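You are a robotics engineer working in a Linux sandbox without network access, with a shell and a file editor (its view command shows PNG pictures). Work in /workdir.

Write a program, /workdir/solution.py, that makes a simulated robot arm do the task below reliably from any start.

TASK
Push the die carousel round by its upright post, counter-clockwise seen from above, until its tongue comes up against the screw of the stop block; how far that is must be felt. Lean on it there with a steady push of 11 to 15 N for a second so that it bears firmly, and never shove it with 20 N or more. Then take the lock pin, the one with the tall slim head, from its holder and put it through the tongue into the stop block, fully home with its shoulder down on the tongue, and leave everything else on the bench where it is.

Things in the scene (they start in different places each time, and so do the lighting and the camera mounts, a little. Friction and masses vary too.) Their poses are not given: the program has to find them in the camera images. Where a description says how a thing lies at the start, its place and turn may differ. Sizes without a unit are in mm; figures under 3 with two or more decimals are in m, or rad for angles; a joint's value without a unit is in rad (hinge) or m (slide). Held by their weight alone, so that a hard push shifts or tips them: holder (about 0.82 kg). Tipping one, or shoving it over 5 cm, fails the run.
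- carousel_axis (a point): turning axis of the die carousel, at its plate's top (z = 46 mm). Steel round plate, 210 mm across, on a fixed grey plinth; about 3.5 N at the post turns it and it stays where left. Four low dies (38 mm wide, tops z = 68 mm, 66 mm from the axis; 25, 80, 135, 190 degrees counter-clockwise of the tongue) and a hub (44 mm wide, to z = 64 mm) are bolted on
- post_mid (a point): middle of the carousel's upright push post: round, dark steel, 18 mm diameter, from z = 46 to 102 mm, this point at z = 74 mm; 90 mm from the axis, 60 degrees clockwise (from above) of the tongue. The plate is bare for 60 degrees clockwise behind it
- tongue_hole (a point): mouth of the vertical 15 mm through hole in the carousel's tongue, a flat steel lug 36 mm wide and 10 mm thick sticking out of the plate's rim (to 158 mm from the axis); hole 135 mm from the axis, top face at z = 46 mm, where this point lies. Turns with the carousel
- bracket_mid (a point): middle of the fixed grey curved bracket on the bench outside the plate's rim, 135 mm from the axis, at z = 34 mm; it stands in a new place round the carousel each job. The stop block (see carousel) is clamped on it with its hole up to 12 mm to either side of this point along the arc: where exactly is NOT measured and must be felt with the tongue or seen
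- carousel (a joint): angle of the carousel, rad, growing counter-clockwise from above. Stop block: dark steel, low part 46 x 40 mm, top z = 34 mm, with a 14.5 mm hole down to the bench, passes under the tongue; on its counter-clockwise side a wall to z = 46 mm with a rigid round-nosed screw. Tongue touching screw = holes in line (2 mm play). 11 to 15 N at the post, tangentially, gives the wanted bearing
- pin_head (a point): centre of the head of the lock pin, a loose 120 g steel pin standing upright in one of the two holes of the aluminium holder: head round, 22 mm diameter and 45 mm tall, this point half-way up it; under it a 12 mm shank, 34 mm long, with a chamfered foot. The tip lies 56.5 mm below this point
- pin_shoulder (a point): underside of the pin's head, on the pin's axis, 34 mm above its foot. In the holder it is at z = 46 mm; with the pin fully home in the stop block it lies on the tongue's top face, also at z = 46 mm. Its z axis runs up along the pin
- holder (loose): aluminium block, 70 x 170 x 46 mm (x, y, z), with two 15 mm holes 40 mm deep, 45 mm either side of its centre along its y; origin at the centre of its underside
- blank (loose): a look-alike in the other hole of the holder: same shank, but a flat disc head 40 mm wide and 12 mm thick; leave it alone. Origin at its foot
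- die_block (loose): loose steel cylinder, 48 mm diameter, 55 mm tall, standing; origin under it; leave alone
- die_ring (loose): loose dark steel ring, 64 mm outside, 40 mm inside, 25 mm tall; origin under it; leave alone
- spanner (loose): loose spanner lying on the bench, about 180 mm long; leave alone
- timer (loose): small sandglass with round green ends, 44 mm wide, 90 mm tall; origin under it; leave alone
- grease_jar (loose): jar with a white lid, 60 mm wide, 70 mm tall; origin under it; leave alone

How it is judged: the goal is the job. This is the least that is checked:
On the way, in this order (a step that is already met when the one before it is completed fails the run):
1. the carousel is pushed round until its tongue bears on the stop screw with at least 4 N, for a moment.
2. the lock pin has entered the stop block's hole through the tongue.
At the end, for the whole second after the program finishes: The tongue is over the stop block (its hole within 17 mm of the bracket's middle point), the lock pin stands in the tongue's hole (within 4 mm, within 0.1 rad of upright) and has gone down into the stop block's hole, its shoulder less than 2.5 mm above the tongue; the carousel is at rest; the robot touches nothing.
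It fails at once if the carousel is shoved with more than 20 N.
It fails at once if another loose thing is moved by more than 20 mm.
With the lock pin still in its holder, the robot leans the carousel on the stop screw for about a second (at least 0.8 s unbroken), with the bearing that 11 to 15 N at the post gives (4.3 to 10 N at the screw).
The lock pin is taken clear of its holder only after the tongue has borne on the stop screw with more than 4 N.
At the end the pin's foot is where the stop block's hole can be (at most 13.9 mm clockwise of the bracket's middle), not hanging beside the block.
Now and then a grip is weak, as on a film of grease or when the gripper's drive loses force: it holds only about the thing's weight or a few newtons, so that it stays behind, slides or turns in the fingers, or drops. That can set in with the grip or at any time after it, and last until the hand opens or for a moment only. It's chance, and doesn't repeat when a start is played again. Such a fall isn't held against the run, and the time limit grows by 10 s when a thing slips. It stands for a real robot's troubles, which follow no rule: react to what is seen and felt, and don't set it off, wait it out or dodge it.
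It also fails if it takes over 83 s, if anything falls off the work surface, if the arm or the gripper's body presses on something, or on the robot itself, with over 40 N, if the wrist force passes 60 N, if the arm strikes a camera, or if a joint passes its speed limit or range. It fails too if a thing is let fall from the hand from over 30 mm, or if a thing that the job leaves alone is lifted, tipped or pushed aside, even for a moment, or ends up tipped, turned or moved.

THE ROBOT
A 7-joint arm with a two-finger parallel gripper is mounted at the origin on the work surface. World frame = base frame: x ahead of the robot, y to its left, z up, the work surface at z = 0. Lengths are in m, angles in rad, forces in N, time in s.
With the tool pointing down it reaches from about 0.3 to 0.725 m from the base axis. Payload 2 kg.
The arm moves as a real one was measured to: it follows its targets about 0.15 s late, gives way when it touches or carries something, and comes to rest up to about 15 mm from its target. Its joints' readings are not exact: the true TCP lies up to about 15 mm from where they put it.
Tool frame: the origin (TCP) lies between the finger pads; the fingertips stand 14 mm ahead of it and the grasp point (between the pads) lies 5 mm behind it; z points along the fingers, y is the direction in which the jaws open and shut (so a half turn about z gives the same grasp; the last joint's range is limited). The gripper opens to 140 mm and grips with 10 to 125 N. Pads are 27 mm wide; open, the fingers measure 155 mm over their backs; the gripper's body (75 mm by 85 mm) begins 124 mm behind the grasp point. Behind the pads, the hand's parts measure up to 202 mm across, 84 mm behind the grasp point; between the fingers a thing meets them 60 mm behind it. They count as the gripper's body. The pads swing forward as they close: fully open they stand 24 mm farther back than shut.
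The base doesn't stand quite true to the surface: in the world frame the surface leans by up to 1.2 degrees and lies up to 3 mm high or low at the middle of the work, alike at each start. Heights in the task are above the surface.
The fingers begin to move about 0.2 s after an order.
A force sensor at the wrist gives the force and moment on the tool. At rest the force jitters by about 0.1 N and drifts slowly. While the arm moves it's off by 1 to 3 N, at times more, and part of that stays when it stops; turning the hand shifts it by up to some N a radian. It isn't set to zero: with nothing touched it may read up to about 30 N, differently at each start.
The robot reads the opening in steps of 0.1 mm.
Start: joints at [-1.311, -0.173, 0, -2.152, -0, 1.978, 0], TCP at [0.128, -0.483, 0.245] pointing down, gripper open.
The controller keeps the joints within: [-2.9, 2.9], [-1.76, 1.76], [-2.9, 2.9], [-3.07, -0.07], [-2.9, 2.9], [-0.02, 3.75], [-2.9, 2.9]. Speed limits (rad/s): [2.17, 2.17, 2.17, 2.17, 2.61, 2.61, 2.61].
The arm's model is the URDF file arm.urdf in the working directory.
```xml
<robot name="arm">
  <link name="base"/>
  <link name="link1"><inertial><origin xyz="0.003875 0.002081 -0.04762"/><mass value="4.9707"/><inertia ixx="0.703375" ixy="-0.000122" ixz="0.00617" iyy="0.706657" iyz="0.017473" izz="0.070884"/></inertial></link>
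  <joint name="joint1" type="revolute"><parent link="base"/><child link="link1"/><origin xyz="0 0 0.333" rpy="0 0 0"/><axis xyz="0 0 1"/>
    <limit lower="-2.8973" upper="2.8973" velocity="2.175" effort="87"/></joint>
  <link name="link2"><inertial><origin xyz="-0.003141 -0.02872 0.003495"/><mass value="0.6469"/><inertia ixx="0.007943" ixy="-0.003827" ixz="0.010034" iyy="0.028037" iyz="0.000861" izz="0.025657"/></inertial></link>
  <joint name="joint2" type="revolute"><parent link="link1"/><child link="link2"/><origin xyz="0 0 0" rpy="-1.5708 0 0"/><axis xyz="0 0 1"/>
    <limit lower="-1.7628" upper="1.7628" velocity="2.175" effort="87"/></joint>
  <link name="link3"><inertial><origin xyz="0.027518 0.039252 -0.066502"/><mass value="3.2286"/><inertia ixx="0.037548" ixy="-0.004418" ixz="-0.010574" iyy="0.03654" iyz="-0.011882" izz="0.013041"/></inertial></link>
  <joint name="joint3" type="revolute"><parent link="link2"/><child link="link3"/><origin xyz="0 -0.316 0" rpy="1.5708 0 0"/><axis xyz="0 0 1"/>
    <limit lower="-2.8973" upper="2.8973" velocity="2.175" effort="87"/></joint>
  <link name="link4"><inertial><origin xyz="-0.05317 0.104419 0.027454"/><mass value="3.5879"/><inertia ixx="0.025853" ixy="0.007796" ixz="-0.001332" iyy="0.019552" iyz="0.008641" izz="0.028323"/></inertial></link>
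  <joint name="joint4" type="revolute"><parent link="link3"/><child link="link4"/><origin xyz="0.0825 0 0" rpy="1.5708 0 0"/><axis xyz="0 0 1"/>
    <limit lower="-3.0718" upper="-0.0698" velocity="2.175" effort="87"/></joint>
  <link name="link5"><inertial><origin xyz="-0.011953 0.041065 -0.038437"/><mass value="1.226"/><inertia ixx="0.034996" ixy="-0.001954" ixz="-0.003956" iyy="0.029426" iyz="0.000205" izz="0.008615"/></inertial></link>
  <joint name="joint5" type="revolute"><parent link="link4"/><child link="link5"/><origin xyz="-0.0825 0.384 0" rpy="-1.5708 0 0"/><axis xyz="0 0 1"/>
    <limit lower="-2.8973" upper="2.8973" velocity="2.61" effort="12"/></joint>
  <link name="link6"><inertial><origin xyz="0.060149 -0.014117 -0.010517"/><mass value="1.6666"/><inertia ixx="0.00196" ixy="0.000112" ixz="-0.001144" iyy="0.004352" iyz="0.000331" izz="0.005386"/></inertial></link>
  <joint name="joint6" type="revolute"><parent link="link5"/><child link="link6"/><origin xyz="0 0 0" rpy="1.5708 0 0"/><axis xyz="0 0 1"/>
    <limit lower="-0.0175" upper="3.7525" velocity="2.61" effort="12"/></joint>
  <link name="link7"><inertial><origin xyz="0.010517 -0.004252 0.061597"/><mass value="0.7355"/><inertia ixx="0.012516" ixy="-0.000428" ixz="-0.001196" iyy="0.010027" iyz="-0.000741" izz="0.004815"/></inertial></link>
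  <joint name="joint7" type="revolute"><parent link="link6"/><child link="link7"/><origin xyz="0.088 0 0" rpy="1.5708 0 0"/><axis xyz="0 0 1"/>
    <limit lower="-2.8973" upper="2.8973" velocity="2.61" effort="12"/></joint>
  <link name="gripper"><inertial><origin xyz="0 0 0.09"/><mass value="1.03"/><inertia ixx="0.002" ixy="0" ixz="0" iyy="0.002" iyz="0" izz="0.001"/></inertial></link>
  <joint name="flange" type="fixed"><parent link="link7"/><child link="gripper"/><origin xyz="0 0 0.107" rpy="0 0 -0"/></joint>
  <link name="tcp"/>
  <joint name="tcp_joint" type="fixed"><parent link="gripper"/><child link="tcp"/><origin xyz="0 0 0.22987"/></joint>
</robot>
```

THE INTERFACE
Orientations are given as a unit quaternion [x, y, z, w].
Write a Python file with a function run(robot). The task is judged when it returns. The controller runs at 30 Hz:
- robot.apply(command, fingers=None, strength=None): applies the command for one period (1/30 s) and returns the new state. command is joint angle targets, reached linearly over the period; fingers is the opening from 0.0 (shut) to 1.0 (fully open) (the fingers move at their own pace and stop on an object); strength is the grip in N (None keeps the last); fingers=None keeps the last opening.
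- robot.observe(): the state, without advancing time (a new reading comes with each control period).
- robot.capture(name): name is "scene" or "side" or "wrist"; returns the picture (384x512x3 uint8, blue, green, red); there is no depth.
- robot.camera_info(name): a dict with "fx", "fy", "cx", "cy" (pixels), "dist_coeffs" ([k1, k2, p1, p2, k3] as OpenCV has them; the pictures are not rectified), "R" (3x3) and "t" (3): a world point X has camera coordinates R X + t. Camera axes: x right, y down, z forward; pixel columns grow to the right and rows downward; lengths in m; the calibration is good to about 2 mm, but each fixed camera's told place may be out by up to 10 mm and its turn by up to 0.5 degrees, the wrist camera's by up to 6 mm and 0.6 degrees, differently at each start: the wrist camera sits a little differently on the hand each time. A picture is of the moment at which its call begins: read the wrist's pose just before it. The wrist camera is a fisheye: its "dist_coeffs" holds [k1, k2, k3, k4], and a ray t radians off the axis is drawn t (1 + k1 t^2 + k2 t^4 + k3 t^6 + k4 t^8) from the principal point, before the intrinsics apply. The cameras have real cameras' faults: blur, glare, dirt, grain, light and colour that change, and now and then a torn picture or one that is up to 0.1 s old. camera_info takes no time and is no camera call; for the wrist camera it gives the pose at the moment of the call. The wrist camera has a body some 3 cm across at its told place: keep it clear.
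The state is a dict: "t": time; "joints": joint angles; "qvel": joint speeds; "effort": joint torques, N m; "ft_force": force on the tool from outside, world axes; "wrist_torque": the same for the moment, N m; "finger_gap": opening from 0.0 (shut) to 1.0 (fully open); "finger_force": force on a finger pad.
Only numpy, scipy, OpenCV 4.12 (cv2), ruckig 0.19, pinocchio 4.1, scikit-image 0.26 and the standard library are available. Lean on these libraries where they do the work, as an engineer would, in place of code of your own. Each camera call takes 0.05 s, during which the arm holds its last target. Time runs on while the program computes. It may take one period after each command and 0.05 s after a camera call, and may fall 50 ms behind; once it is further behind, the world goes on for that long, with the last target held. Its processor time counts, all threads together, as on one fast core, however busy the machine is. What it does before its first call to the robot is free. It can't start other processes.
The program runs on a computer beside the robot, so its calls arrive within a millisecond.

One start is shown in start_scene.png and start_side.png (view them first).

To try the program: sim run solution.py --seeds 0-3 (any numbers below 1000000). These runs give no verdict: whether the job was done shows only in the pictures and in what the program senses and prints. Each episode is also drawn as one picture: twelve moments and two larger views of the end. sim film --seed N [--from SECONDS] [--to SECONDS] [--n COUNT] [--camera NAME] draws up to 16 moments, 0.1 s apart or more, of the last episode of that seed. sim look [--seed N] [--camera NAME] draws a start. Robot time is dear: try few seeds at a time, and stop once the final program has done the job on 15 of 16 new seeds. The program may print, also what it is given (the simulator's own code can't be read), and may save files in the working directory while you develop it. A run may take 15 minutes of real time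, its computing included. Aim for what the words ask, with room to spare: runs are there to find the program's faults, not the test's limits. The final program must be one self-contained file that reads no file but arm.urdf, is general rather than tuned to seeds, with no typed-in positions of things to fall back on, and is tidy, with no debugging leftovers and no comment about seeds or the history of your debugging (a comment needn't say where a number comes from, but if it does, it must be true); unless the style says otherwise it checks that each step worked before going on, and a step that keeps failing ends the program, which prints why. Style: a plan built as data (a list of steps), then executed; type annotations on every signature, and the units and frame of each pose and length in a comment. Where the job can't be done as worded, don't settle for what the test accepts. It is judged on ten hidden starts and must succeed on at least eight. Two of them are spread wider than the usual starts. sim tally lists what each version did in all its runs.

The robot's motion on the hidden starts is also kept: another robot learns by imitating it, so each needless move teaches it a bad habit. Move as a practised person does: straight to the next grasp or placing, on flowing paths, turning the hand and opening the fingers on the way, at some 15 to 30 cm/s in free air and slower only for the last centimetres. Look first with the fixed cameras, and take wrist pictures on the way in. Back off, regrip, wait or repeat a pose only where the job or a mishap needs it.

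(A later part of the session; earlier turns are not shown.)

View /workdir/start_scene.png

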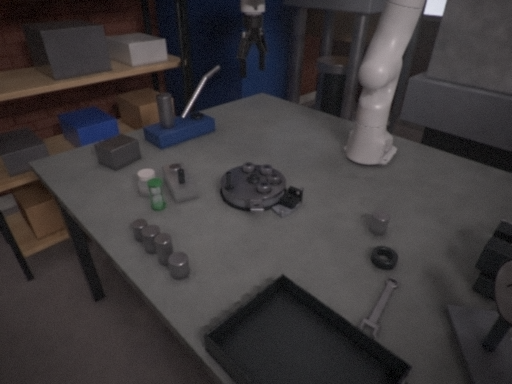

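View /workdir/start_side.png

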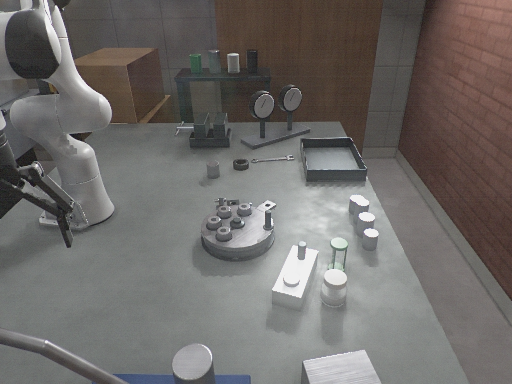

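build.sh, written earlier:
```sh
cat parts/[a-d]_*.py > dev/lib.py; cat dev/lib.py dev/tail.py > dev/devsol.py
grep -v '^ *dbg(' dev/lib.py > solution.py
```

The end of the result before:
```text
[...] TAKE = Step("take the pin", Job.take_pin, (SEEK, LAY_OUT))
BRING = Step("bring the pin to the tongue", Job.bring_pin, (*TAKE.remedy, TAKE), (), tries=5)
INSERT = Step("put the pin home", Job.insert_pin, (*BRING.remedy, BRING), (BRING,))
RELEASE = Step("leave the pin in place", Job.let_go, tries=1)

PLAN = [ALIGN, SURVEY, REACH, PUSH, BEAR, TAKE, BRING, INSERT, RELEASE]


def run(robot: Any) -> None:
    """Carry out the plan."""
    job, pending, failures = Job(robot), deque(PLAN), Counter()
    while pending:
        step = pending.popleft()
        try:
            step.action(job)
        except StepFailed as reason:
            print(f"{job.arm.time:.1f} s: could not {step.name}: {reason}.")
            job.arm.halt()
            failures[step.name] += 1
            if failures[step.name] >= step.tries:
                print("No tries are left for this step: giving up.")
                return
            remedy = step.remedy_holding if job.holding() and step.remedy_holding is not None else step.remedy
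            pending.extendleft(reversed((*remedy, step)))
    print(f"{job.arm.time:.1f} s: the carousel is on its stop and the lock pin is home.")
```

```bash
cd /workdir && cat dev/build.sh && cat parts/a_head.py parts/c_arm.py
```

```bash
cd /workdir && head -c 29000 parts/d_job.py
```

```bash
cd /workdir && tail -c +29001 parts/d_job.py; cat dev/go.py
```

```bash
cd /workdir && cat parts/b_vision.py
```

```text
cat parts/[a-d]_*.py > dev/lib.py; cat dev/lib.py dev/tail.py > dev/devsol.py
grep -v '^ *dbg(' dev/lib.py > solution.py
cat dev/devsol.py dev/inject.py > dev/injsol.py
sed -i 's/grey = cv2.transform(picture.astype(np.float32), np.full((1, 3), 1 \/ 3))/grey = np.atleast_3d(picture).mean(2).astype(np.float32)/' dev/lib.py; echo 'def dbg(*a): pass' >> dev/lib.py
"""Push the die carousel against its stop, lean on it there, and lock it with the pin.

Units are m, rad, N and s throughout; MM converts millimetres to m.
"World" is the base frame as the joint readings give it, "tool" is the TCP frame.
"""
from __future__ import annotations

from collections import Counter, deque
from dataclasses import dataclass
from typing import Any, Callable, Iterable, Sequence

import cv2
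import numpy as np
import pinocchio as pino
from ruckig import InputParameter, Ruckig, RuckigError, Synchronization, Trajectory
from scipy import ndimage

cv2.setNumThreads(1)
Array = np.ndarray
MM = 1e-3
DT = 1 / 30                       # s, control period
SNAP = 0.05                       # s that a picture takes
UP = np.array([0.0, 0.0, 1.0])

# Sizes, m. The carousel's and the holder's frames have their origins in the middle of their top faces.
DECK = 46 * MM                    # height of those faces above the bench
POST_ORBIT, POST_RADIUS, POST_HEIGHT = 90 * MM, 9 * MM, 56 * MM
POST_BEARING = np.radians(-60)    # rad, carousel frame (x along the tongue)
HOLE = np.array([135 * MM, 0, 0])             # the tongue's hole, carousel frame
PIN_SEAT = np.array([0, 45 * MM, 0])          # the lock pin's hole, holder frame
HEAD_RADIUS, HEAD_LENGTH = 11 * MM, 45 * MM   # the pin's frame is at its shoulder, z towards the head
SHANK_RADIUS, SHANK_LENGTH = 6 * MM, 34 * MM
STROKE, PAD_WIDTH, PAD_THICKNESS, FINGERTIP = 140 * MM, 25 * MM, 6.4 * MM, 14 * MM


class StepFailed(Exception):
    """A step's own check found that it had not worked."""


def heading(angle: float) -> Array:
    """Level unit vector, `angle` rad counter-clockwise of x."""
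    return np.array([np.cos(angle), np.sin(angle), 0.0])


def wrap(angle: float) -> float:
    """The same angle (rad) within a half turn of zero."""
    return (angle + np.pi) % (2 * np.pi) - np.pi


def yaw_of(pose: pino.SE3) -> float:
    """Bearing (rad) of the pose's x axis in its parent frame."""
    return float(np.arctan2(pose.rotation[1, 0], pose.rotation[0, 0]))


def upright(position: Array, yaw: float) -> pino.SE3:
    """World pose of a thing standing at `position` (m), turned by `yaw` (rad)."""
    return pino.SE3(pino.exp3(yaw * UP), np.asarray(position, float))


def lying(position: Array, yaw: float) -> pino.SE3:
    """World pose of a thing at `position` (m) whose z axis lies level, at the bearing `yaw` (rad)."""
    return pino.SE3(pino.rpy.rpyToMatrix(0, np.pi / 2, yaw), position)


def lying_bearing(pose: pino.SE3) -> float:
    """Bearing (rad) of the pose's z axis in its parent frame."""
    return float(np.arctan2(pose.rotation[1, 2], pose.rotation[0, 2]))


def carry(pose: pino.SE3, points: Array) -> Array:
    """Points (m) of the pose's own frame, in its parent frame."""
    return points @ pose.rotation.T + pose.translation


def nudged(pose: pino.SE3, step: Array) -> pino.SE3:
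    """The pose shifted by step[:3] (m) and turned about its origin by step[3:] (rad), parent axes."""
    return pino.SE3(pino.exp3(step[3:]) @ pose.rotation, pose.translation + step[:3])


def difference(pose: pino.SE3, base: pino.SE3) -> Array:
    """The step (m, rad; parent axes) that nudges `base` to `pose`."""
    return np.r_[pose.translation - base.translation, pino.log3(pose.rotation @ base.rotation.T)]


def norm(vector: Array) -> float:
    return float(np.linalg.norm(vector))


# ---------------------------------------------------------------- the arm

# A stance is [x, y, z, yaw, tilt]: the TCP's place (m, world), the bearing of the tool's x axis (rad,
# world) and the hand's tilt from pointing down, about the line in which the jaws open (rad).

def stance_pose(stance: Array) -> pino.SE3:
    """World pose of the tool in a stance."""
    rotation = pino.rpy.rpyToMatrix(np.pi, stance[4], stance[3])
    return pino.SE3(rotation, stance[:3].copy())


class Arm:
    """Leads the springy, sticky arm along a smooth reference, one control period at a time."""

    # The servo's stiffness and damping by joint and at the flange, and the joints' friction; SI units.
    JOINT_SPRING = np.diag([40.0, 30, 50, 25, 35, 25, 10])
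    JOINT_DAMPER = np.diag([5.8, 6.5, 5, 6.3, 3, 2, 1.2])
    FLANGE_SPRING = np.diag([750.0] * 3 + [15] * 3)
    FLANGE_DAMPER = np.diag([37.0] * 3 + [2] * 3)
    FRICTION = np.array([1.05, 1.55, 0.75, 0.75, 0.85, 0.86, 0.36])
    FRICTION_BIAS = np.array([0, -1.45, 0, 0.5, 0, 0.08, 0])
    ROTOR_INERTIA = np.diag([0.3, 0.3, 0.3, 0.15, 0.05, 0.05, 0.05])
    DELAY = 0.067                  # s from a command to its effect

    def __init__(self, robot: Any) -> None:
        self.robot = robot
        self.model = pino.buildModelFromUrdf("arm.urdf")
        self.data = self.model.createData()
        self.tcp, self.flange = self.model.getFrameId("tcp"), self.model.getFrameId("gripper")
        self.planner = Ruckig(5)
        self.forces: deque[Array] = deque(maxlen=30)
        self.read(robot.observe())
        self.joints = np.array(self.state["joints"])           # rad, of the reference
        self.stance = np.r_[self.tool.translation, yaw_of(self.tool), 0.0]
        self.velocity, self.acceleration, self.drift = np.zeros((3, 5))
        self.history = deque([(self.time, np.r_[self.joints, np.zeros(7)])], maxlen=6)
        self.trim = np.zeros(3)                                # N, world: takes out the lasting error
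        self.rubbing = np.zeros(7)                             # N m
        self.pause = 0.0                                       # s the next command will be held for a picture
        self.opening, self.strength = STROKE, 60.0             # m, N
        self.mount = pino.SE3.Identity()                       # tool frame: told to true wrist camera

    def read(self, state: dict) -> None:
        self.state, self.time = state, state["t"]
        self.gap = state["finger_gap"] * STROKE                # m
        self.tool = self.tool_pose(np.asarray(state["joints"]))
        self.forces.append(np.asarray(state["ft_force"]))

    def force(self, periods: int = 1) -> Array:
        """The wrist sensor's reading (N, world, not zeroed), averaged over the last periods."""
        return np.mean(list(self.forces)[-periods:], 0)

    def tool_pose(self, joints: Array) -> pino.SE3:
        pino.framesForwardKinematics(self.model, self.data, joints)
        return self.data.oMf[self.tcp].copy()

    def jacobian(self, joints: Array, frame: int) -> Array:
        return pino.computeFrameJacobian(self.model, self.data, joints, frame, pino.LOCAL_WORLD_ALIGNED)

    def inverse(self, joints: Array) -> Array:
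        """Maps small moves of the tool (world axes) to joint moves, sparing the third joint."""
        jacobian = self.jacobian(joints, self.tcp)
        eased = jacobian.T * np.array([1, 1, 0.05, 1, 1, 1, 1])[:, None]
        return eased @ np.linalg.inv(jacobian @ eased + 1e-5 * np.eye(6))

    def solve(self, stance: Array, joints: Array) -> Array:
        """Joint angles (rad) for a stance, from nearby ones."""
        for _ in range(3):
            joints = joints + self.inverse(joints) @ difference(stance_pose(stance), self.tool_pose(joints))
        return joints

    def joint_room(self, joints: Array) -> float:
        """Least angle (rad) by which a joint is inside its range."""
        return float(np.minimum(joints - self.model.lowerPositionLimit, self.model.upperPositionLimit - joints).min())

    def can_go(self, stance: Array) -> bool:
        """Whether the straight way to a stance keeps well off the joints' limits and singular postures."""
        joints = self.joints
        for between in np.linspace(self.stance, stance, 21)[1:]:
            joints, last = self.solve(between, joints), joints
            if self.joint_room(joints) < 0.12 or np.abs(joints - last).max() > 0.25 or joints[3] > -0.9:
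                return False
        return True

    def period(self) -> float:
        """Time (s) that the next command has to cover: more than one period after a picture."""
        return float(np.clip(self.time + DT - self.history[-1][0], DT, 0.09))

    def command(self, push: Array | None = None, firm: Array | None = None) -> None:
        """Follow the reference for a period.

        `push` (N, world) is added at the tool. `firm` (3x3, world) projects onto the directions in
        which position errors are corrected; in the others the arm is left to give way.
        """
        joints = self.solve(self.stance, self.joints)
        if self.joint_room(joints) < 0.04:
            self.stance, self.velocity = self.stance - self.velocity * self.period(), np.zeros(5)
            raise StepFailed("a joint would leave its range")
        self.joints = joints
        tcp, flange, inverse = self.jacobian(joints, self.tcp), self.jacobian(joints, self.flange), self.inverse(joints)
        spread = np.c_[inverse[:, :3], inverse[:, 5], inverse[:, 3:] @ heading(self.stance[3] + np.pi / 2)]
        speeds, speedup = spread @ (self.velocity + self.drift), spread @ self.acceleration
        self.drift = np.zeros(5)
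        self.history.append((self.time + DT, np.r_[joints, speeds]))
        times, past = zip(*self.history)
        due = np.array([np.interp(self.time - self.DELAY, times, column) for column in np.transpose(past)])
        heeded = np.eye(7) if firm is None else np.eye(7) - inverse[:, :3] @ (np.eye(3) - firm) @ tcp[:3]
        error, slowness = heeded @ (due[:7] - self.state["joints"]), heeded @ (due[7:] - self.state["qvel"])
        self.trim = np.clip(self.trim + 2500 * DT * np.clip(tcp[:3] @ error, -MM, MM), -3, 3)
        urge = speeds + 0.05 * speedup + 6 * error
        self.rubbing += 0.6 * (0.9 * self.FRICTION * np.tanh(urge / 0.008) - self.rubbing)
        torque = ((self.JOINT_DAMPER + flange.T @ self.FLANGE_DAMPER @ flange) @ speeds
                  + (pino.crba(self.model, self.data, joints) + self.ROTOR_INERTIA) @ speedup
                  + self.rubbing + self.FRICTION_BIAS + tcp[:3].T @ (self.trim + (0 if push is None else push)))
        lead = np.linalg.solve(self.JOINT_SPRING + flange.T @ self.FLANGE_SPRING @ flange, torque)
        target = joints + lead + 0.25 * error + 0.03 * slowness + speeds * self.pause / 2
        self.pause = 0.0
        self.read(self.robot.apply(target, self.opening / STROKE, self.strength))

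    def shift(self, change: Array) -> None:
        """Move the reference bodily by a small change of stance during the coming period."""
        self.stance, self.drift = self.stance + change, change / self.period()

    def steer(self, goal: Array, speed: float, climb: float | None = None) -> float:
        """Advance a period towards a stance at up to `speed` m/s; gives the time (s) still to go.

        With `climb` (m/s) the height goes at that pace of its own instead of in step with the rest.
        """
        order, path = InputParameter(5), Trajectory(5)
        now = np.array([self.stance - goal, self.velocity, self.acceleration])
        order.current_position, order.current_velocity, order.current_acceleration = now * (np.abs(now) > 1e-9)
        order.target_position = np.zeros(5)
        order.max_velocity = [speed, speed, climb or speed, 1.1, 0.6]
        order.max_acceleration, order.max_jerk = [0.8, 0.8, 0.8, 3, 2], [5, 5, 5, 20, 12]
        order.per_dof_synchronization = [Synchronization.No if i == 2 and climb else Synchronization.Time
                                         for i in range(5)]
        try:
            self.planner.calculate(order, path)
        except RuckigError:                                    # the axes cannot be kept in step from here
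            order.per_dof_synchronization = [Synchronization.No] * 5
            self.planner.calculate(order, path)
        period = self.period()
        offset, self.velocity, self.acceleration = map(np.array, path.at_time(min(period, path.duration)))
        self.stance = goal + offset
        self.command()
        return max(path.duration - period, 0.0)

    def glide(self, velocity: Array, push: Array | None = None, firm: Array | None = None) -> None:
        """Advance a period at the given rates of the stance (m/s, rad/s; missing ones are zero)."""
        self.velocity, self.acceleration = np.pad(velocity, (0, 5 - len(velocity))), np.zeros(5)
        self.stance = self.stance + self.velocity * self.period()
        self.command(push, firm)

    def halt(self) -> None:
        """Brake, and take the reference back to the hand if something holds it up."""
        while norm(self.velocity) > 0.01:
            self.glide(self.velocity * 0.7)
        rest = np.r_[self.tool.translation, self.stance[3:]]
        stuck = norm(self.state["qvel"]) < 0.05 and norm(rest - self.stance) > 4 * MM
        while stuck and self.steer(rest, 0.15):
            pass

    def look(self) -> tuple[View, Array]:
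        """A wrist picture, and the TCP's velocity (m/s, world) when it was taken."""
        self.read(self.robot.observe())
        info = self.robot.camera_info("wrist")
        view = View(self.robot.capture("wrist"), info)
        view.pose = self.tool * self.mount * self.tool.inverse() * view.pose
        view.hide([carry(self.tool, body) for body in hand_parts(self.gap)])
        self.time = self.robot.observe()["t"]
        return view, self.jacobian(self.joints, self.tcp)[:3] @ self.state["qvel"]
```

```text
# ---------------------------------------------------------------- the job

CRUISE = 0.27                     # m/s in free air
AIM_RATE = np.array([0.06, 0.06, 0.1, 0.4, 0.4])     # m/s and rad/s at which a move's goal is corrected
LEAN = 13.0                       # N at the post, against the stop
TURNING_FORCE = 3.5               # N at the post, while the carousel turns
PUSH_HEIGHT = 51 * MM             # TCP above the plate: only the flat end of the finger meets the post
GRIP_HEIGHT = 24 * MM             # TCP along the pin, from its shoulder
LYING_GRIP = 27 * MM              # the same, for a pin that lies
PIN_OPENING, NARROW_OPENING = 52 * MM, 33 * MM
SLANT = np.pi / 4                 # rad: a lying pin taken at this tilt stands upright at the opposite one
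IN_TONGUE, IN_BLOCK = 7 * MM, 22 * MM     # depths of the pin's foot below the tongue's top that prove entry
SLIDES = np.arange(-27, 34, 1.5) * MM     # how far the pin may have slid down in the fingers
LIMP, LEVEL = np.zeros((3, 3)), np.diag([1.0, 1.0, 0.0])


def sensor_shift(record: Array) -> float:
    """How much (N) turning the hand has added to the push that the wrist sensor reads.

    `record` has rows of time (s), arc gone (m) and push read (N). The carousel's friction, drag and inertia
    are the same all the way round, so what grows with the arc is the sensor's doing.
    """
    time, gone, load = record.T
    free = (gone > 6 * MM) & (gone < gone[-1] - 4 * MM)
    if not free.any():
        return 0.0
    speed = ndimage.uniform_filter1d(np.gradient(gone, time), 5)
    terms = np.c_[gone / POST_ORBIT, np.ones_like(time), speed, np.gradient(speed, time)]
    usual, spread = np.array([0, TURNING_FORCE, 12, 3]), np.array([1.2, 0.8, 4, 1.5])
    design, rest = terms[free] * spread, load[free] - terms[free] @ usual
    return float(np.linalg.solve(design.T @ design + np.eye(4), design.T @ rest)[0] * spread[0] * terms[-1, 0])


def nearest_first(angle: float, spacing: float, present: float) -> list[float]:
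    """`angle` plus multiples of `spacing`, up to most of a turn from `present`, nearest to it first (rad)."""
    angles = angle + spacing * np.arange(-30, 31)
    return sorted(angles[np.abs(angles - present) < 5], key=lambda turned: abs(turned - present))


def finger_drop(tilt: float) -> float:
    """How far (m) the lowest corner of the fingers is below the TCP at a tilt (rad)."""
    return PAD_WIDTH / 2 * np.sin(tilt) + FINGERTIP * np.cos(tilt)


def standing_score(view: View, seat: pino.SE3) -> float:
    """How well a wrist picture shows the pin standing in the hole at `seat` (world); at most 1."""
    poses = [seat * upright(rise * UP, 0) for rise in (0, 20 * MM)]
    dbg("stands", *[float(match(view, shape, poses, (3, 3), MM).max()) for shape in head_shapes()])
    return float(max(match(view, shape, poses, (3, 3), MM).max() for shape in head_shapes()))


class Job:
    """What is known of the bench, and the steps that act on it."""

    carousel: Track
    holder: Track
    seats: list[tuple[Track, Array]]   # holes the pin may stand in: m, in each thing's frame
    pin_site: Track                    # what the pin is to be taken from,
    pin_offset: Array                  # and where its shoulder is in that thing's frame, m
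    gripped: pino.SE3                  # the pin in the tool frame, as it was gripped
    slide_scores: list[Array]          # for each picture since, how well each of SLIDES fits it
    unloaded: Array                    # N, world: the wrist sensor's reading off the post

    def __init__(self, robot: Any) -> None:
        self.shapes = {"far carousel": carousel_shape(True), "carousel": carousel_shape(False),
                       "holder": holder_shape(), "stop": stop_shape(), "pin": pin_shape(),
                       "near arc": crown_shape(1), "far arc": crown_shape(-1)}
        self.robot, self.arm = robot, Arm(robot)
        self.stop_votes: list[float] = []      # rad, world: the post's bearing at the stop, as seen
        self.bench_views: list[list[View]] = []    # from the fixed cameras, while the pin is in its holder

    # ---- moving

    def travel(self, goal: Callable[[], Array], height: float, descent: float, opening: float,
               look: Callable[[], object] | None = None, early: float = 0.0) -> None:
        """Rise to `height` (m, world), cross over and come down at `descent` m/s, in one rounded move.

        `goal` gives the stance as best known so far; `look` is called on the way to improve it. The
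        fingers go to `opening` (m) once they are clear. The move hands over `early` s before its end.
        """
        arm = self.arm
        start, tare, last_look = arm.stance.copy(), arm.force(3), 0.0
        aim, aim_rate = goal(), np.zeros(5)        # follows the goal smoothly as the pictures move it
        way = np.abs(aim - start)[:2] + MM
        speed = CRUISE * way.max() / norm(way)     # m/s along the longer axis

        def advance(level: float | None, climb: float | None) -> float:
            nonlocal aim, aim_rate, last_look
            aim_rate = aim_rate + 0.4 * (np.clip(6 * (goal() - aim), -AIM_RATE, AIM_RATE) - aim_rate)
            aim = aim + aim_rate * arm.period()
            arm.shift(aim_rate * arm.period() * (1, 1, level is None, 1, 1))
            looking = look is not None and arm.time - last_look > 0.15 and norm((aim - arm.stance)[:2]) < 0.2
            arm.pause = SNAP * looking
            remaining = arm.steer(np.r_[aim[:2], level or aim[2], aim[3:]], speed, climb)
            if norm(arm.force(2) - arm.force(30)) > 8 and norm(arm.force(2) - tare) > 8:
                raise StepFailed("the hand met something on its way")
            if looking:
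                look()
                last_look = arm.time
            return remaining

        while arm.stance[2] < height - 35 * MM:
            arm.steer(np.r_[start[:2], height, start[3:]], CRUISE, CRUISE)
            tare = arm.force(3)
        while advance(height, CRUISE if start[2] < height else None) > 0.35 or arm.stance[2] < height - 20 * MM:
            if arm.stance[2] > height - 25 * MM:
                arm.opening = opening
        arm.opening = opening
        while advance(None, descent) > early:
            pass

    def move_by(self, shift: Array, speed: float) -> None:
        """Move straight by `shift` (m, world) at up to `speed` m/s."""
        goal = self.arm.stance + np.r_[shift, 0, 0]
        while self.arm.steer(goal, speed):
            pass

    def feel_surface(self) -> float:
        """Lower the hand until the fingers touch; gives the TCP's height there (m, world)."""
        arm, tare = self.arm, self.arm.force(3)
        for _ in range(round(1.6 / DT)):
            arm.glide(-0.018 * UP, firm=LEVEL)
            if (arm.force(2) - tare)[2] > 3:
                return float(arm.tool.translation[2])
        raise StepFailed("there is nothing under the fingers")

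    def over_post(self, overhang: float) -> float:
        """TCP height (m, world) at which something hanging `overhang` m below it clears the post."""
        return self.carousel.pose.translation[2] + POST_HEIGHT + overhang + 28 * MM

    def clearance(self, stance: Array) -> float:
        """Distance (m) by which the hand's body and camera clear the bench, the carousel and the holder."""
        hand = [mm(x, y, z) for half_x, half_y, z in ((18, 45, -55), (18, 100, -85), (20, 100, -110), (42, 60, -135),
                                                      (42, 42, -170))
                for x in (-half_x, half_x) for y in np.linspace(-half_y, half_y, 9)]
        hand += [mm(-100, y, -200) for y in (-60, -20, 20, 60)]
        points = carry(stance_pose(stance), np.array(hand))
        carousel, holder = self.carousel.pose, self.holder.pose
        drums = [(carousel.act(-DECK * UP), 1.0), (carousel.translation, 110 * MM), (carousel.act(HOLE), 55 * MM),
                 (carousel.act(22 * MM * UP), 85 * MM),
                 (carousel.act(POST_ORBIT * heading(POST_BEARING) + POST_HEIGHT * UP), 15 * MM)]
        drums += [(holder.act(mm(0, y, 12)), 48 * MM) for y in (-55, 0, 55)]     # top's middle (world), radius
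        return min(np.maximum(np.linalg.norm((points - top)[:, :2], axis=1) - radius, points[:, 2] - top[2]).min()
                   for top, radius in drums)

    def workable(self, stance: Array) -> bool:
        """Whether a stance is clear of things and can be reached, also from above."""
        above = np.r_[stance[:2], self.over_post(GRIP_HEIGHT + SHANK_LENGTH), stance[3:]]
        return self.clearance(stance) > 15 * MM and self.arm.can_go(stance) and self.arm.can_go(above)

    def first_workable(self, stances: Iterable[Array]) -> Array:
        for stance in filter(self.workable, stances):
            return stance
        raise StepFailed("the arm cannot get the hand there")

    # ---- finding things

    def fixed_views(self) -> list[View]:
        """Pictures from the two fixed cameras, without the hand."""
        views = [View(self.robot.capture(name), self.robot.camera_info(name)) for name in ("side", "scene")]
        for view in views:
            view.hide([carry(self.arm.tool, body) for body in hand_parts(self.arm.gap)])
        self.arm.read(self.robot.observe())
        return views

    def find_things(self) -> None:
        """Locate the carousel and the holder roughly, from afar."""
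        wrist, fixed = self.arm.look()[0], self.fixed_views()
        self.bench_views = [fixed]
        carousel, carousel_score = survey(fixed, wrist, self.shapes["far carousel"])
        holder, holder_score = survey(fixed, wrist, self.shapes["holder"])
        dbg("survey", carousel.translation, yaw_of(carousel), carousel_score, holder.translation, yaw_of(holder), holder_score)
        if min(carousel_score, holder_score) < 0.2:
            raise StepFailed("the cameras do not show them both")
        self.carousel = Track(self.shapes["carousel"], carousel, bloom=0.012)
        self.holder = Track(self.shapes["holder"], holder, bloom=0.04)
        self.seats = [(self.holder, PIN_SEAT), (self.carousel, HOLE)]
        self.pin_site, self.pin_offset = self.seats[0]

    def align_camera(self) -> None:
        """Find how the wrist camera sits on the hand from where it sees the open fingers."""
        arm, pitch = self.arm, 1.5 * MM
        info = self.robot.camera_info("wrist")
        view = View(np.median([self.robot.capture("wrist") for _ in range(3)], 0), info)
        pads = pads_shape(arm.gap)
        start, _ = best_match(match(view, pads, [arm.tool], (8, 8), pitch), [arm.tool], pitch)
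        found = fit(view, pads, start, np.diag([4 * MM, 4 * MM, 4 * MM, 0, 0, 0.006]))
        dbg("mount", arm.tool.actInv(found.pose.translation) / MM, found.support)
        if found.support < 0.6:
            raise StepFailed("it does not show the fingertips")
        arm.mount = found.pose.inverse() * arm.tool

    # ---- the carousel

    def look_at_carousel(self) -> None:
        """Refine the carousel's pose and note where its stop block seems to be."""
        view, velocity = self.arm.look()
        if self.carousel.update(view, velocity):
            seen = self.carousel.sightings[-1][0]
            turns = np.radians(np.arange(16, 200, 1.0))
            scores = [agreement(view, self.shapes["stop"], seen * upright(np.zeros(3), turn)) for turn in turns]
            dbg("v", max(scores))
            if max(scores) > 0.4:
                self.stop_votes.append(yaw_of(seen) + POST_BEARING + turns[np.argmax(scores)])

    def post_bearing(self) -> float:
        """Bearing (rad, world) of the post from the axis, as seen."""
        return wrap(yaw_of(self.carousel.pose)) + POST_BEARING

    def felt_bearing(self) -> float:
        """Bearing (rad, world) of a post that touches the pushing finger."""
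        x, y, _ = self.arm.tool.translation - self.carousel.pose.act(PUSH_HEIGHT * UP)
        bearing = np.arctan2(y, x) + np.arctan((POST_RADIUS + PAD_THICKNESS) / POST_ORBIT)
        return self.arm.stance[3] + wrap(bearing - self.arm.stance[3])

    def pushing_stance(self, bearing: float) -> Array:
        """The stance in which a shut finger's back touches the post when that is at `bearing` (rad, world)."""
        pose = self.carousel.pose
        angle = bearing - yaw_of(pose)
        place = POST_ORBIT * heading(angle) - (POST_RADIUS + PAD_THICKNESS) * heading(angle + np.pi / 2)
        return np.r_[pose.act(place + PUSH_HEIGHT * UP), bearing, 0]

    def reach_post(self) -> None:
        """Bring the shut fingers down a finger's breadth behind the post."""
        def goal() -> Array:
            if self.arm.stance[2] < self.over_post(FINGERTIP) - 5 * MM and not self.carousel.sightings:
                raise StepFailed("the wrist camera does not show the carousel")
            return self.pushing_stance(self.post_bearing() - 12 * MM / POST_ORBIT)

        self.stop_votes = []
        self.travel(goal, self.over_post(FINGERTIP) + 10 * MM, 0.14, 0.0, self.look_at_carousel, 0.07)
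        level = np.r_[self.holder.pose.translation[:2], self.carousel.pose.translation[2]]     # they are equally high
        self.holder.restart(upright(level, yaw_of(self.holder.pose)), 15 * MM, 2.5 * MM)

    def push_to_stop(self) -> None:
        """Push the post round, slowing down near the stop block, until the resistance rises."""
        arm, tare, start = self.arm, self.arm.force(3), self.post_bearing()
        ahead = np.array([(vote - start) % (2 * np.pi) for vote in self.stop_votes[-5:]])
        seen = len(ahead) >= 2 and np.median(np.abs(ahead - np.median(ahead))) < 0.04
        expected = start + (np.median(ahead) if seen else 0.0)     # rad, world; unseen, it may come at once
        dbg("stop", np.degrees(ahead))
        speed, loads, record = 0.0, [], []                         # m/s along the arc; N on the post, world
        astray = arm.stance - self.pushing_stance(arm.stance[3])
        while True:
            bearing = self.felt_bearing()
            forward = heading(bearing + np.pi / 2)
            gone, left = (bearing - start) * POST_ORBIT, (expected - bearing) * POST_ORBIT    # m of arc
            if gone < -6 * MM and len(loads) < 10:
                tare = arm.force(len(loads) + 3)
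            loads.append(tare - arm.force())
            record.append((arm.time, gone, loads[-1] @ forward))
            turning = gone > 20 * MM
            resistance = np.median([row[2] for row in record[-20:-6] if row[1] > 3 * MM] or [5.0]) if turning else 5.0
            if np.mean(loads[-2:], 0) @ forward > resistance + (3.0 if turning and left < 8 * MM else 5.5):
                break
            if norm(loads[-1]) > 15:
                raise StepFailed("the finger caught on something")
            if bearing - start > 3.6 or (gone > 40 * MM and max(row[2] for row in record) < 1.5):
                raise StepFailed("the finger missed the post")
            wanted = np.clip(3.0 * (left - 12 * MM), 0.022, 0.1 if gone > 3 * MM else 0.04)
            speed += np.clip(wanted - speed, -0.25 * DT, 0.2 * DT)
            astray *= 0.8
            goal = self.pushing_stance(arm.stance[3] + speed * arm.period() / POST_ORBIT) + astray
            push = TURNING_FORCE * np.clip(gone / (3 * MM) + 1, 0, 1) * forward
            arm.glide((goal - arm.stance) / arm.period(), push, np.eye(3) - np.outer(forward, forward))
        dbg("felt", np.degrees(bearing - start), left / MM, resistance, sensor_shift(np.array(record)))
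        self.unloaded = tare - sensor_shift(np.array(record)) * forward

    def lean(self) -> None:
        """Lean on the stop; once more, with the sensor's zero put right, if the force proves to have been off."""
        for _ in range(2):
            borne = self.bear_and_ease_off()
            if abs(borne - LEAN) < 1.7:
                return
        raise StepFailed(f"the push was {borne:.1f} N")

    def bear_and_ease_off(self) -> float:
        """Push steadily for over a second; gives that push (N), measured against the free reading after it."""
        arm, start = self.arm, self.felt_bearing()
        forward = heading(start + np.pi / 2)
        push, steady, deadline = TURNING_FORCE * forward, 0, arm.time + 6
        while steady * DT < 1.2:
            shortfall = LEAN * forward - (self.unloaded - arm.force(2))
            along = shortfall @ forward
            push = push + DT * (4.5 * min(along, 4.0) * forward + shortfall - along * forward)
            steady = steady + 1 if abs(along) < 1.2 else 0
            if (self.felt_bearing() - start) * POST_ORBIT > 14 * MM:
                raise StepFailed("the carousel gave way, so that was not the stop")
            if arm.time > deadline or norm(push) > 28:
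                raise StepFailed("the push would not settle")
            arm.glide(np.zeros(3), push, LIMP)
            if steady == 15:
                self.bench_views[1:] = [self.fixed_views()]
        loaded, turn = arm.force(25), self.felt_bearing() - self.post_bearing()
        self.carousel.restart(self.carousel.pose * upright(np.zeros(3), turn), 8 * MM, 3 * MM)
        self.move_by(arm.tool.translation - 7 * MM * forward - arm.stance[:3], 0.05)
        for _ in range(4):
            arm.command()
        self.unloaded = arm.force(4)
        borne = (self.unloaded - loaded) @ forward
        dbg("lean", borne, self.unloaded - loaded, push)
        return float(borne)

    def leave_post(self) -> None:
        """After a mishap at the post: back away from it and rise clear."""
        if self.arm.stance[2] < self.over_post(FINGERTIP):
            self.move_by(-5 * MM * heading(self.arm.stance[3] + np.pi / 2), 0.05)
            self.move_by((self.over_post(FINGERTIP) + 30 * MM - self.arm.stance[2]) * UP, 0.2)

    # ---- the pin

    def holding(self) -> bool:
        return abs(self.arm.gap - 2 * HEAD_RADIUS) < 6 * MM and self.arm.opening == 0

    def check_grip(self) -> None:
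        if not self.holding():
            raise StepFailed("it slipped out of the fingers")

    def held(self) -> pino.SE3:
        """The pin in the tool frame, allowing for a slide that is plain to see."""
        if len(self.slide_scores) < 3:
            return self.gripped
        scores = np.mean(self.slide_scores[-5:], 0)
        slide, best = SLIDES[scores.argmax()], scores.max()
        rival, unmoved = scores[np.abs(SLIDES - slide) > 9 * MM].max(), scores[np.abs(SLIDES) < 2 * MM].max()
        plain = best > max(0.55, rival + 0.15, unmoved + 0.1)
        return self.gripped * upright(-slide * UP, 0) if plain else self.gripped

    def placing_stance(self, yaw: float, tilt: float, offset: Array) -> Array:
        """The stance (`yaw`, `tilt` in rad) that has the pin's foot `offset` (m, world) from the hole's mouth."""
        stance = np.r_[0, 0, 0, yaw, tilt]
        foot = stance_pose(stance).act(self.held().act(-SHANK_LENGTH * UP))
        return np.r_[self.carousel.pose.act(HOLE) + offset - foot, yaw, tilt]

    def look_with_pin(self) -> None:
        """Refine the carousel's pose and see whether a pin gripped from above has slid in the fingers."""
        view, velocity = self.arm.look()
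        if not self.pin_lies():
            poses = [self.arm.tool * self.gripped * upright(-slide * UP, 0) for slide in SLIDES]
            self.slide_scores.append(np.abs([[agreement(view, self.shapes[arc], pose, masked=False) for pose in poses]
                                             for arc in ("near arc", "far arc")]).mean(0))
        view.hide([carry(self.arm.tool * self.held(), part.rims(8)[:, PLACE]) for part in (PIN_HEAD, PIN_SHANK)])
        self.carousel.update(view, velocity)

    def pin_lies(self) -> bool:
        return self.pin_site not in (self.holder, self.carousel)

    def grasping_stance(self, yaw: float, tilt: float) -> Array:
        """The stance (`yaw`, `tilt` in rad) with the pads by a standing pin's head, or over a lying one's."""
        pose = self.pin_site.pose
        if not self.pin_lies():
            return np.r_[pose.act(self.pin_offset + GRIP_HEIGHT * UP), yaw, tilt]
        return np.r_[pose.act(LYING_GRIP * UP) + (finger_drop(tilt) + 9 * MM - HEAD_RADIUS) * UP, yaw, tilt]

    def grip_pin(self, yaw: float, tilt: float, opening: float) -> None:
        """Go to the pin with the fingers `opening` m apart and grip its head (`yaw`, `tilt` in rad)."""
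        arm, site = self.arm, self.pin_site

        def goal() -> Array:
            stance = self.grasping_stance(yaw, tilt)
            if norm((arm.stance - stance)[:3]) < 55 * MM and arm.velocity[2] < -0.02 and not site.sightings:
                raise StepFailed("the wrist camera does not show it")
            return stance

        descent = 0.07 if self.pin_lies() else 0.12
        self.travel(goal, self.over_post(FINGERTIP), descent, opening, lambda: site.update(*arm.look()), 0.12)
        stance = goal()
        if self.pin_lies():
            # The picture fixes the line of sight to the pin; the surface felt under it, how far along that it is.
            level = self.feel_surface() - finger_drop(tilt) + HEAD_RADIUS + FINGERTIP - pad_reach(opening)
            sight = site.pose.translation - site.sightings[-1][2]
            site.pose = nudged(site.pose, np.r_[sight * (level - site.pose.translation[2]) / sight[2], 0, 0, 0])
            site.pose = lying(site.pose.translation, lying_bearing(site.pose))
            stance = np.r_[arm.tool.translation + 2 * MM * UP, yaw, tilt]
        arm.opening, deadline = 0.0, arm.time + 0.9
        while arm.time < deadline and not (self.holding() and arm.state["finger_force"] > 20):
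            arm.steer(stance, 0.05)
        # The jaws centre the pin and turn it into their plane.
        seen = arm.tool.inverse() * site.pose
        middle, axis = seen.act(self.pin_offset + GRIP_HEIGHT * UP), seen.rotation[:, 2]
        centred = pino.SE3(pino.rpy.rpyToMatrix(0, np.arctan2(axis[0], axis[2]), 0), middle * (1, 0, 1))
        self.gripped, self.slide_scores = centred * upright(-GRIP_HEIGHT * UP, 0), []
        dbg("grip", arm.gap / MM, arm.state["finger_force"], middle / MM, axis, yaw)
        if not self.holding():
            raise StepFailed("the fingers did not close on its head")

    def open_fingers(self, opening: float) -> None:
        """Stop pressing and open to `opening` m; returns once the pads are off the pin."""
        arm = self.arm
        arm.opening, rest, deadline = opening, np.r_[arm.tool.translation, arm.stance[3:]], arm.time + 1
        while arm.gap < 2 * HEAD_RADIUS + 6 * MM and arm.time < deadline:
            arm.steer(rest, 0.05)

    def take_pin(self) -> None:
        """Grip the pin: from above if it stands, or else aslant."""
        yaw = self.arm.stance[3]
        if not self.pin_lies():
            self.grip_pin(yaw, 0.0, PIN_OPENING)
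            return
        stance = self.first_workable([self.grasping_stance(turned, SLANT)
                                      for turned in nearest_first(lying_bearing(self.pin_site.pose), 2 * np.pi, yaw)])
        self.grip_pin(stance[3], SLANT, PIN_OPENING)

    def bring_pin(self) -> None:
        """Carry the pin over the post and bring it down, upright, to just above the tongue's hole."""
        arm = self.arm
        if self.pin_site is self.carousel:         # gripped where it had dropped in: it only needs pressing home
            self.pin_site = self.holder
            for _ in range(3):
                self.look_with_pin()
            return
        yaw, tilt = arm.stance[3], 0.0
        axis = self.gripped.rotation[:, 2]
        if abs(axis[0]) > 0.2:
            tilt = np.arctan2(-axis[0], -axis[2])
            yaw = self.first_workable([self.placing_stance(turned, tilt, -SHANK_LENGTH * UP)
                                       for turned in nearest_first(yaw, 0.25, yaw)])[3]

        def goal() -> Array:
            self.check_grip()
            return self.placing_stance(yaw, tilt, 9 * MM * UP)

        self.travel(goal, self.over_post(GRIP_HEIGHT + SHANK_LENGTH), 0.13, 0.0, self.look_with_pin, 0.12)
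        dbg("over", yaw, tilt, SLIDES[np.mean(self.slide_scores[-5:] or [SLIDES], 0).argmax()] / MM, (self.held().translation - self.gripped.translation)[2] / MM, len(self.carousel.sightings))
        if not self.carousel.sightings:
            raise StepFailed("the wrist camera does not show the tongue")
        if difference(self.carousel.pose, self.carousel.guess)[5] < -0.15:
            raise StepFailed("the carousel has been knocked off its stop")

    def lower_pin(self, shift: Array) -> float:
        """Lower the pin `shift` (m, world) off the seen hole until it stops; gives its foot's depth (m).

        Once it touches, the hand yields sideways, so that the pin finds the hole without turning the carousel.
        If it stops on the block under the tongue, it is made to push the tongue back against the screw.
        """
        arm, foot = self.arm, self.held().act(-SHANK_LENGTH * UP)
        mouth, (_, onward, plumb) = self.carousel.pose.act(HOLE) + shift, self.carousel.pose.rotation.T
        tare, touched = arm.force(3), False
        stalled, stall_depth = 0.0, 0.0            # s for which the pin has borne on something; m where it began to
        for period in range(round(8 / DT)):
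            self.check_grip()
            depth, load = (mouth - arm.tool.act(foot))[2], arm.force(2) - tare
            dbg("ins", (mouth - arm.tool.act(foot)) / MM, load)
            if period < 6 and depth < -4 * MM and norm(load) < 1.5:
                tare = arm.force(period + 3)
            touched = touched or norm(load) > 1.8 or depth > 3 * MM
            if load[2] > 1.8 or (stalled and depth < stall_depth + 2 * MM):
                stalled += DT
            else:
                stalled, stall_depth = 0.0, depth
            if depth > SHANK_LENGTH + 9 * MM and not stalled:
                raise StepFailed("its shoulder met nothing")
            on_block = IN_TONGUE < depth < IN_BLOCK
            if stalled > (3.0 if on_block else 0.6) or (load[2] > 4 and depth > SHANK_LENGTH - 6 * MM):
                break
            if touched:
                side = LEVEL @ (load + (8 * onward if on_block and stalled > 0.3 else 0))
                side *= 3 * MM * max(0, 1 - 0.8 / (norm(side) + 1e-9))
            else:
                side = 5 * LEVEL @ (mouth - arm.tool.rotation @ foot - arm.stance[:3])
            speed = 0.045 if 5 * MM < depth < 22 * MM and not stalled else 0.025
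            speed *= np.clip(1 - load[2] / (7.0 if depth > IN_BLOCK else 3.5), 0, 1)
            arm.glide(side - speed * plumb, firm=LIMP if touched else LEVEL)
        dbg("lowered", (mouth - shift - arm.tool.act(foot)) / MM, load, arm.state["finger_force"])
        return float(depth)

    def insert_pin(self) -> None:
        """Put the pin in until its shoulder bears; if it lands beside the hole, try round about."""
        arm = self.arm
        shifts = [np.zeros(3)] + [radius * heading(arm.stance[3] + np.radians(angle)) for radius, angles in (
            (4 * MM, (0, 180, 120, 60, 300, 240)), (8 * MM, (180, 0, 30, 330, 210, 150))) for angle in angles]
        for shift, following in zip(shifts, shifts[1:] + shifts[:1]):
            depth = self.lower_pin(shift)
            if depth > IN_BLOCK:
                return
            if depth > IN_TONGUE:
                self.open_fingers(PIN_OPENING)     # the holes are in line by now, so a jammed pin can drop
                raise StepFailed("it went through the tongue but not into the block")
            self.move_by(arm.tool.translation + 6 * MM * UP - arm.stance[:3], 0.08)
            self.look_with_pin()
            self.move_by(LEVEL @ (self.placing_stance(*arm.stance[3:], following) - arm.stance)[:3], 0.05)
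        raise StepFailed("it would not enter the tongue's hole")

    def let_go(self) -> None:
        """Open, draw the hand up, and see that the pin stands in the tongue."""
        self.open_fingers(PIN_OPENING)
        self.move_by(70 * MM * UP, 0.2)
        seat = self.carousel.pose * upright(HOLE, 0)
        if not any(standing_score(self.arm.look()[0], seat) > 0.53 for _ in range(3)):
            raise StepFailed("the pin is not seen standing in the tongue")

    def find_pin(self) -> None:
        """After a mishap: rise clear with open fingers and see where the pin has got to."""
        arm = self.arm
        self.open_fingers(max(arm.opening, NARROW_OPENING))
        self.move_by(max(self.over_post(FINGERTIP) - arm.stance[2], 0) * UP, 0.2)
        for _ in range(4):
            deck = np.mean([site.pose.translation[2] for site in (self.carousel, self.holder)])
            centres = [np.r_[arm.stance[:2], deck + HEAD_RADIUS - drop] for drop in (DECK, 0)]
            view, velocity = arm.look()
            pose, new, shown = find_lying(self.shapes["pin"], view, self.fixed_views(), self.bench_views, centres)
            dbg("lying", pose.translation, pose.rotation[:, 2], new, sho
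```

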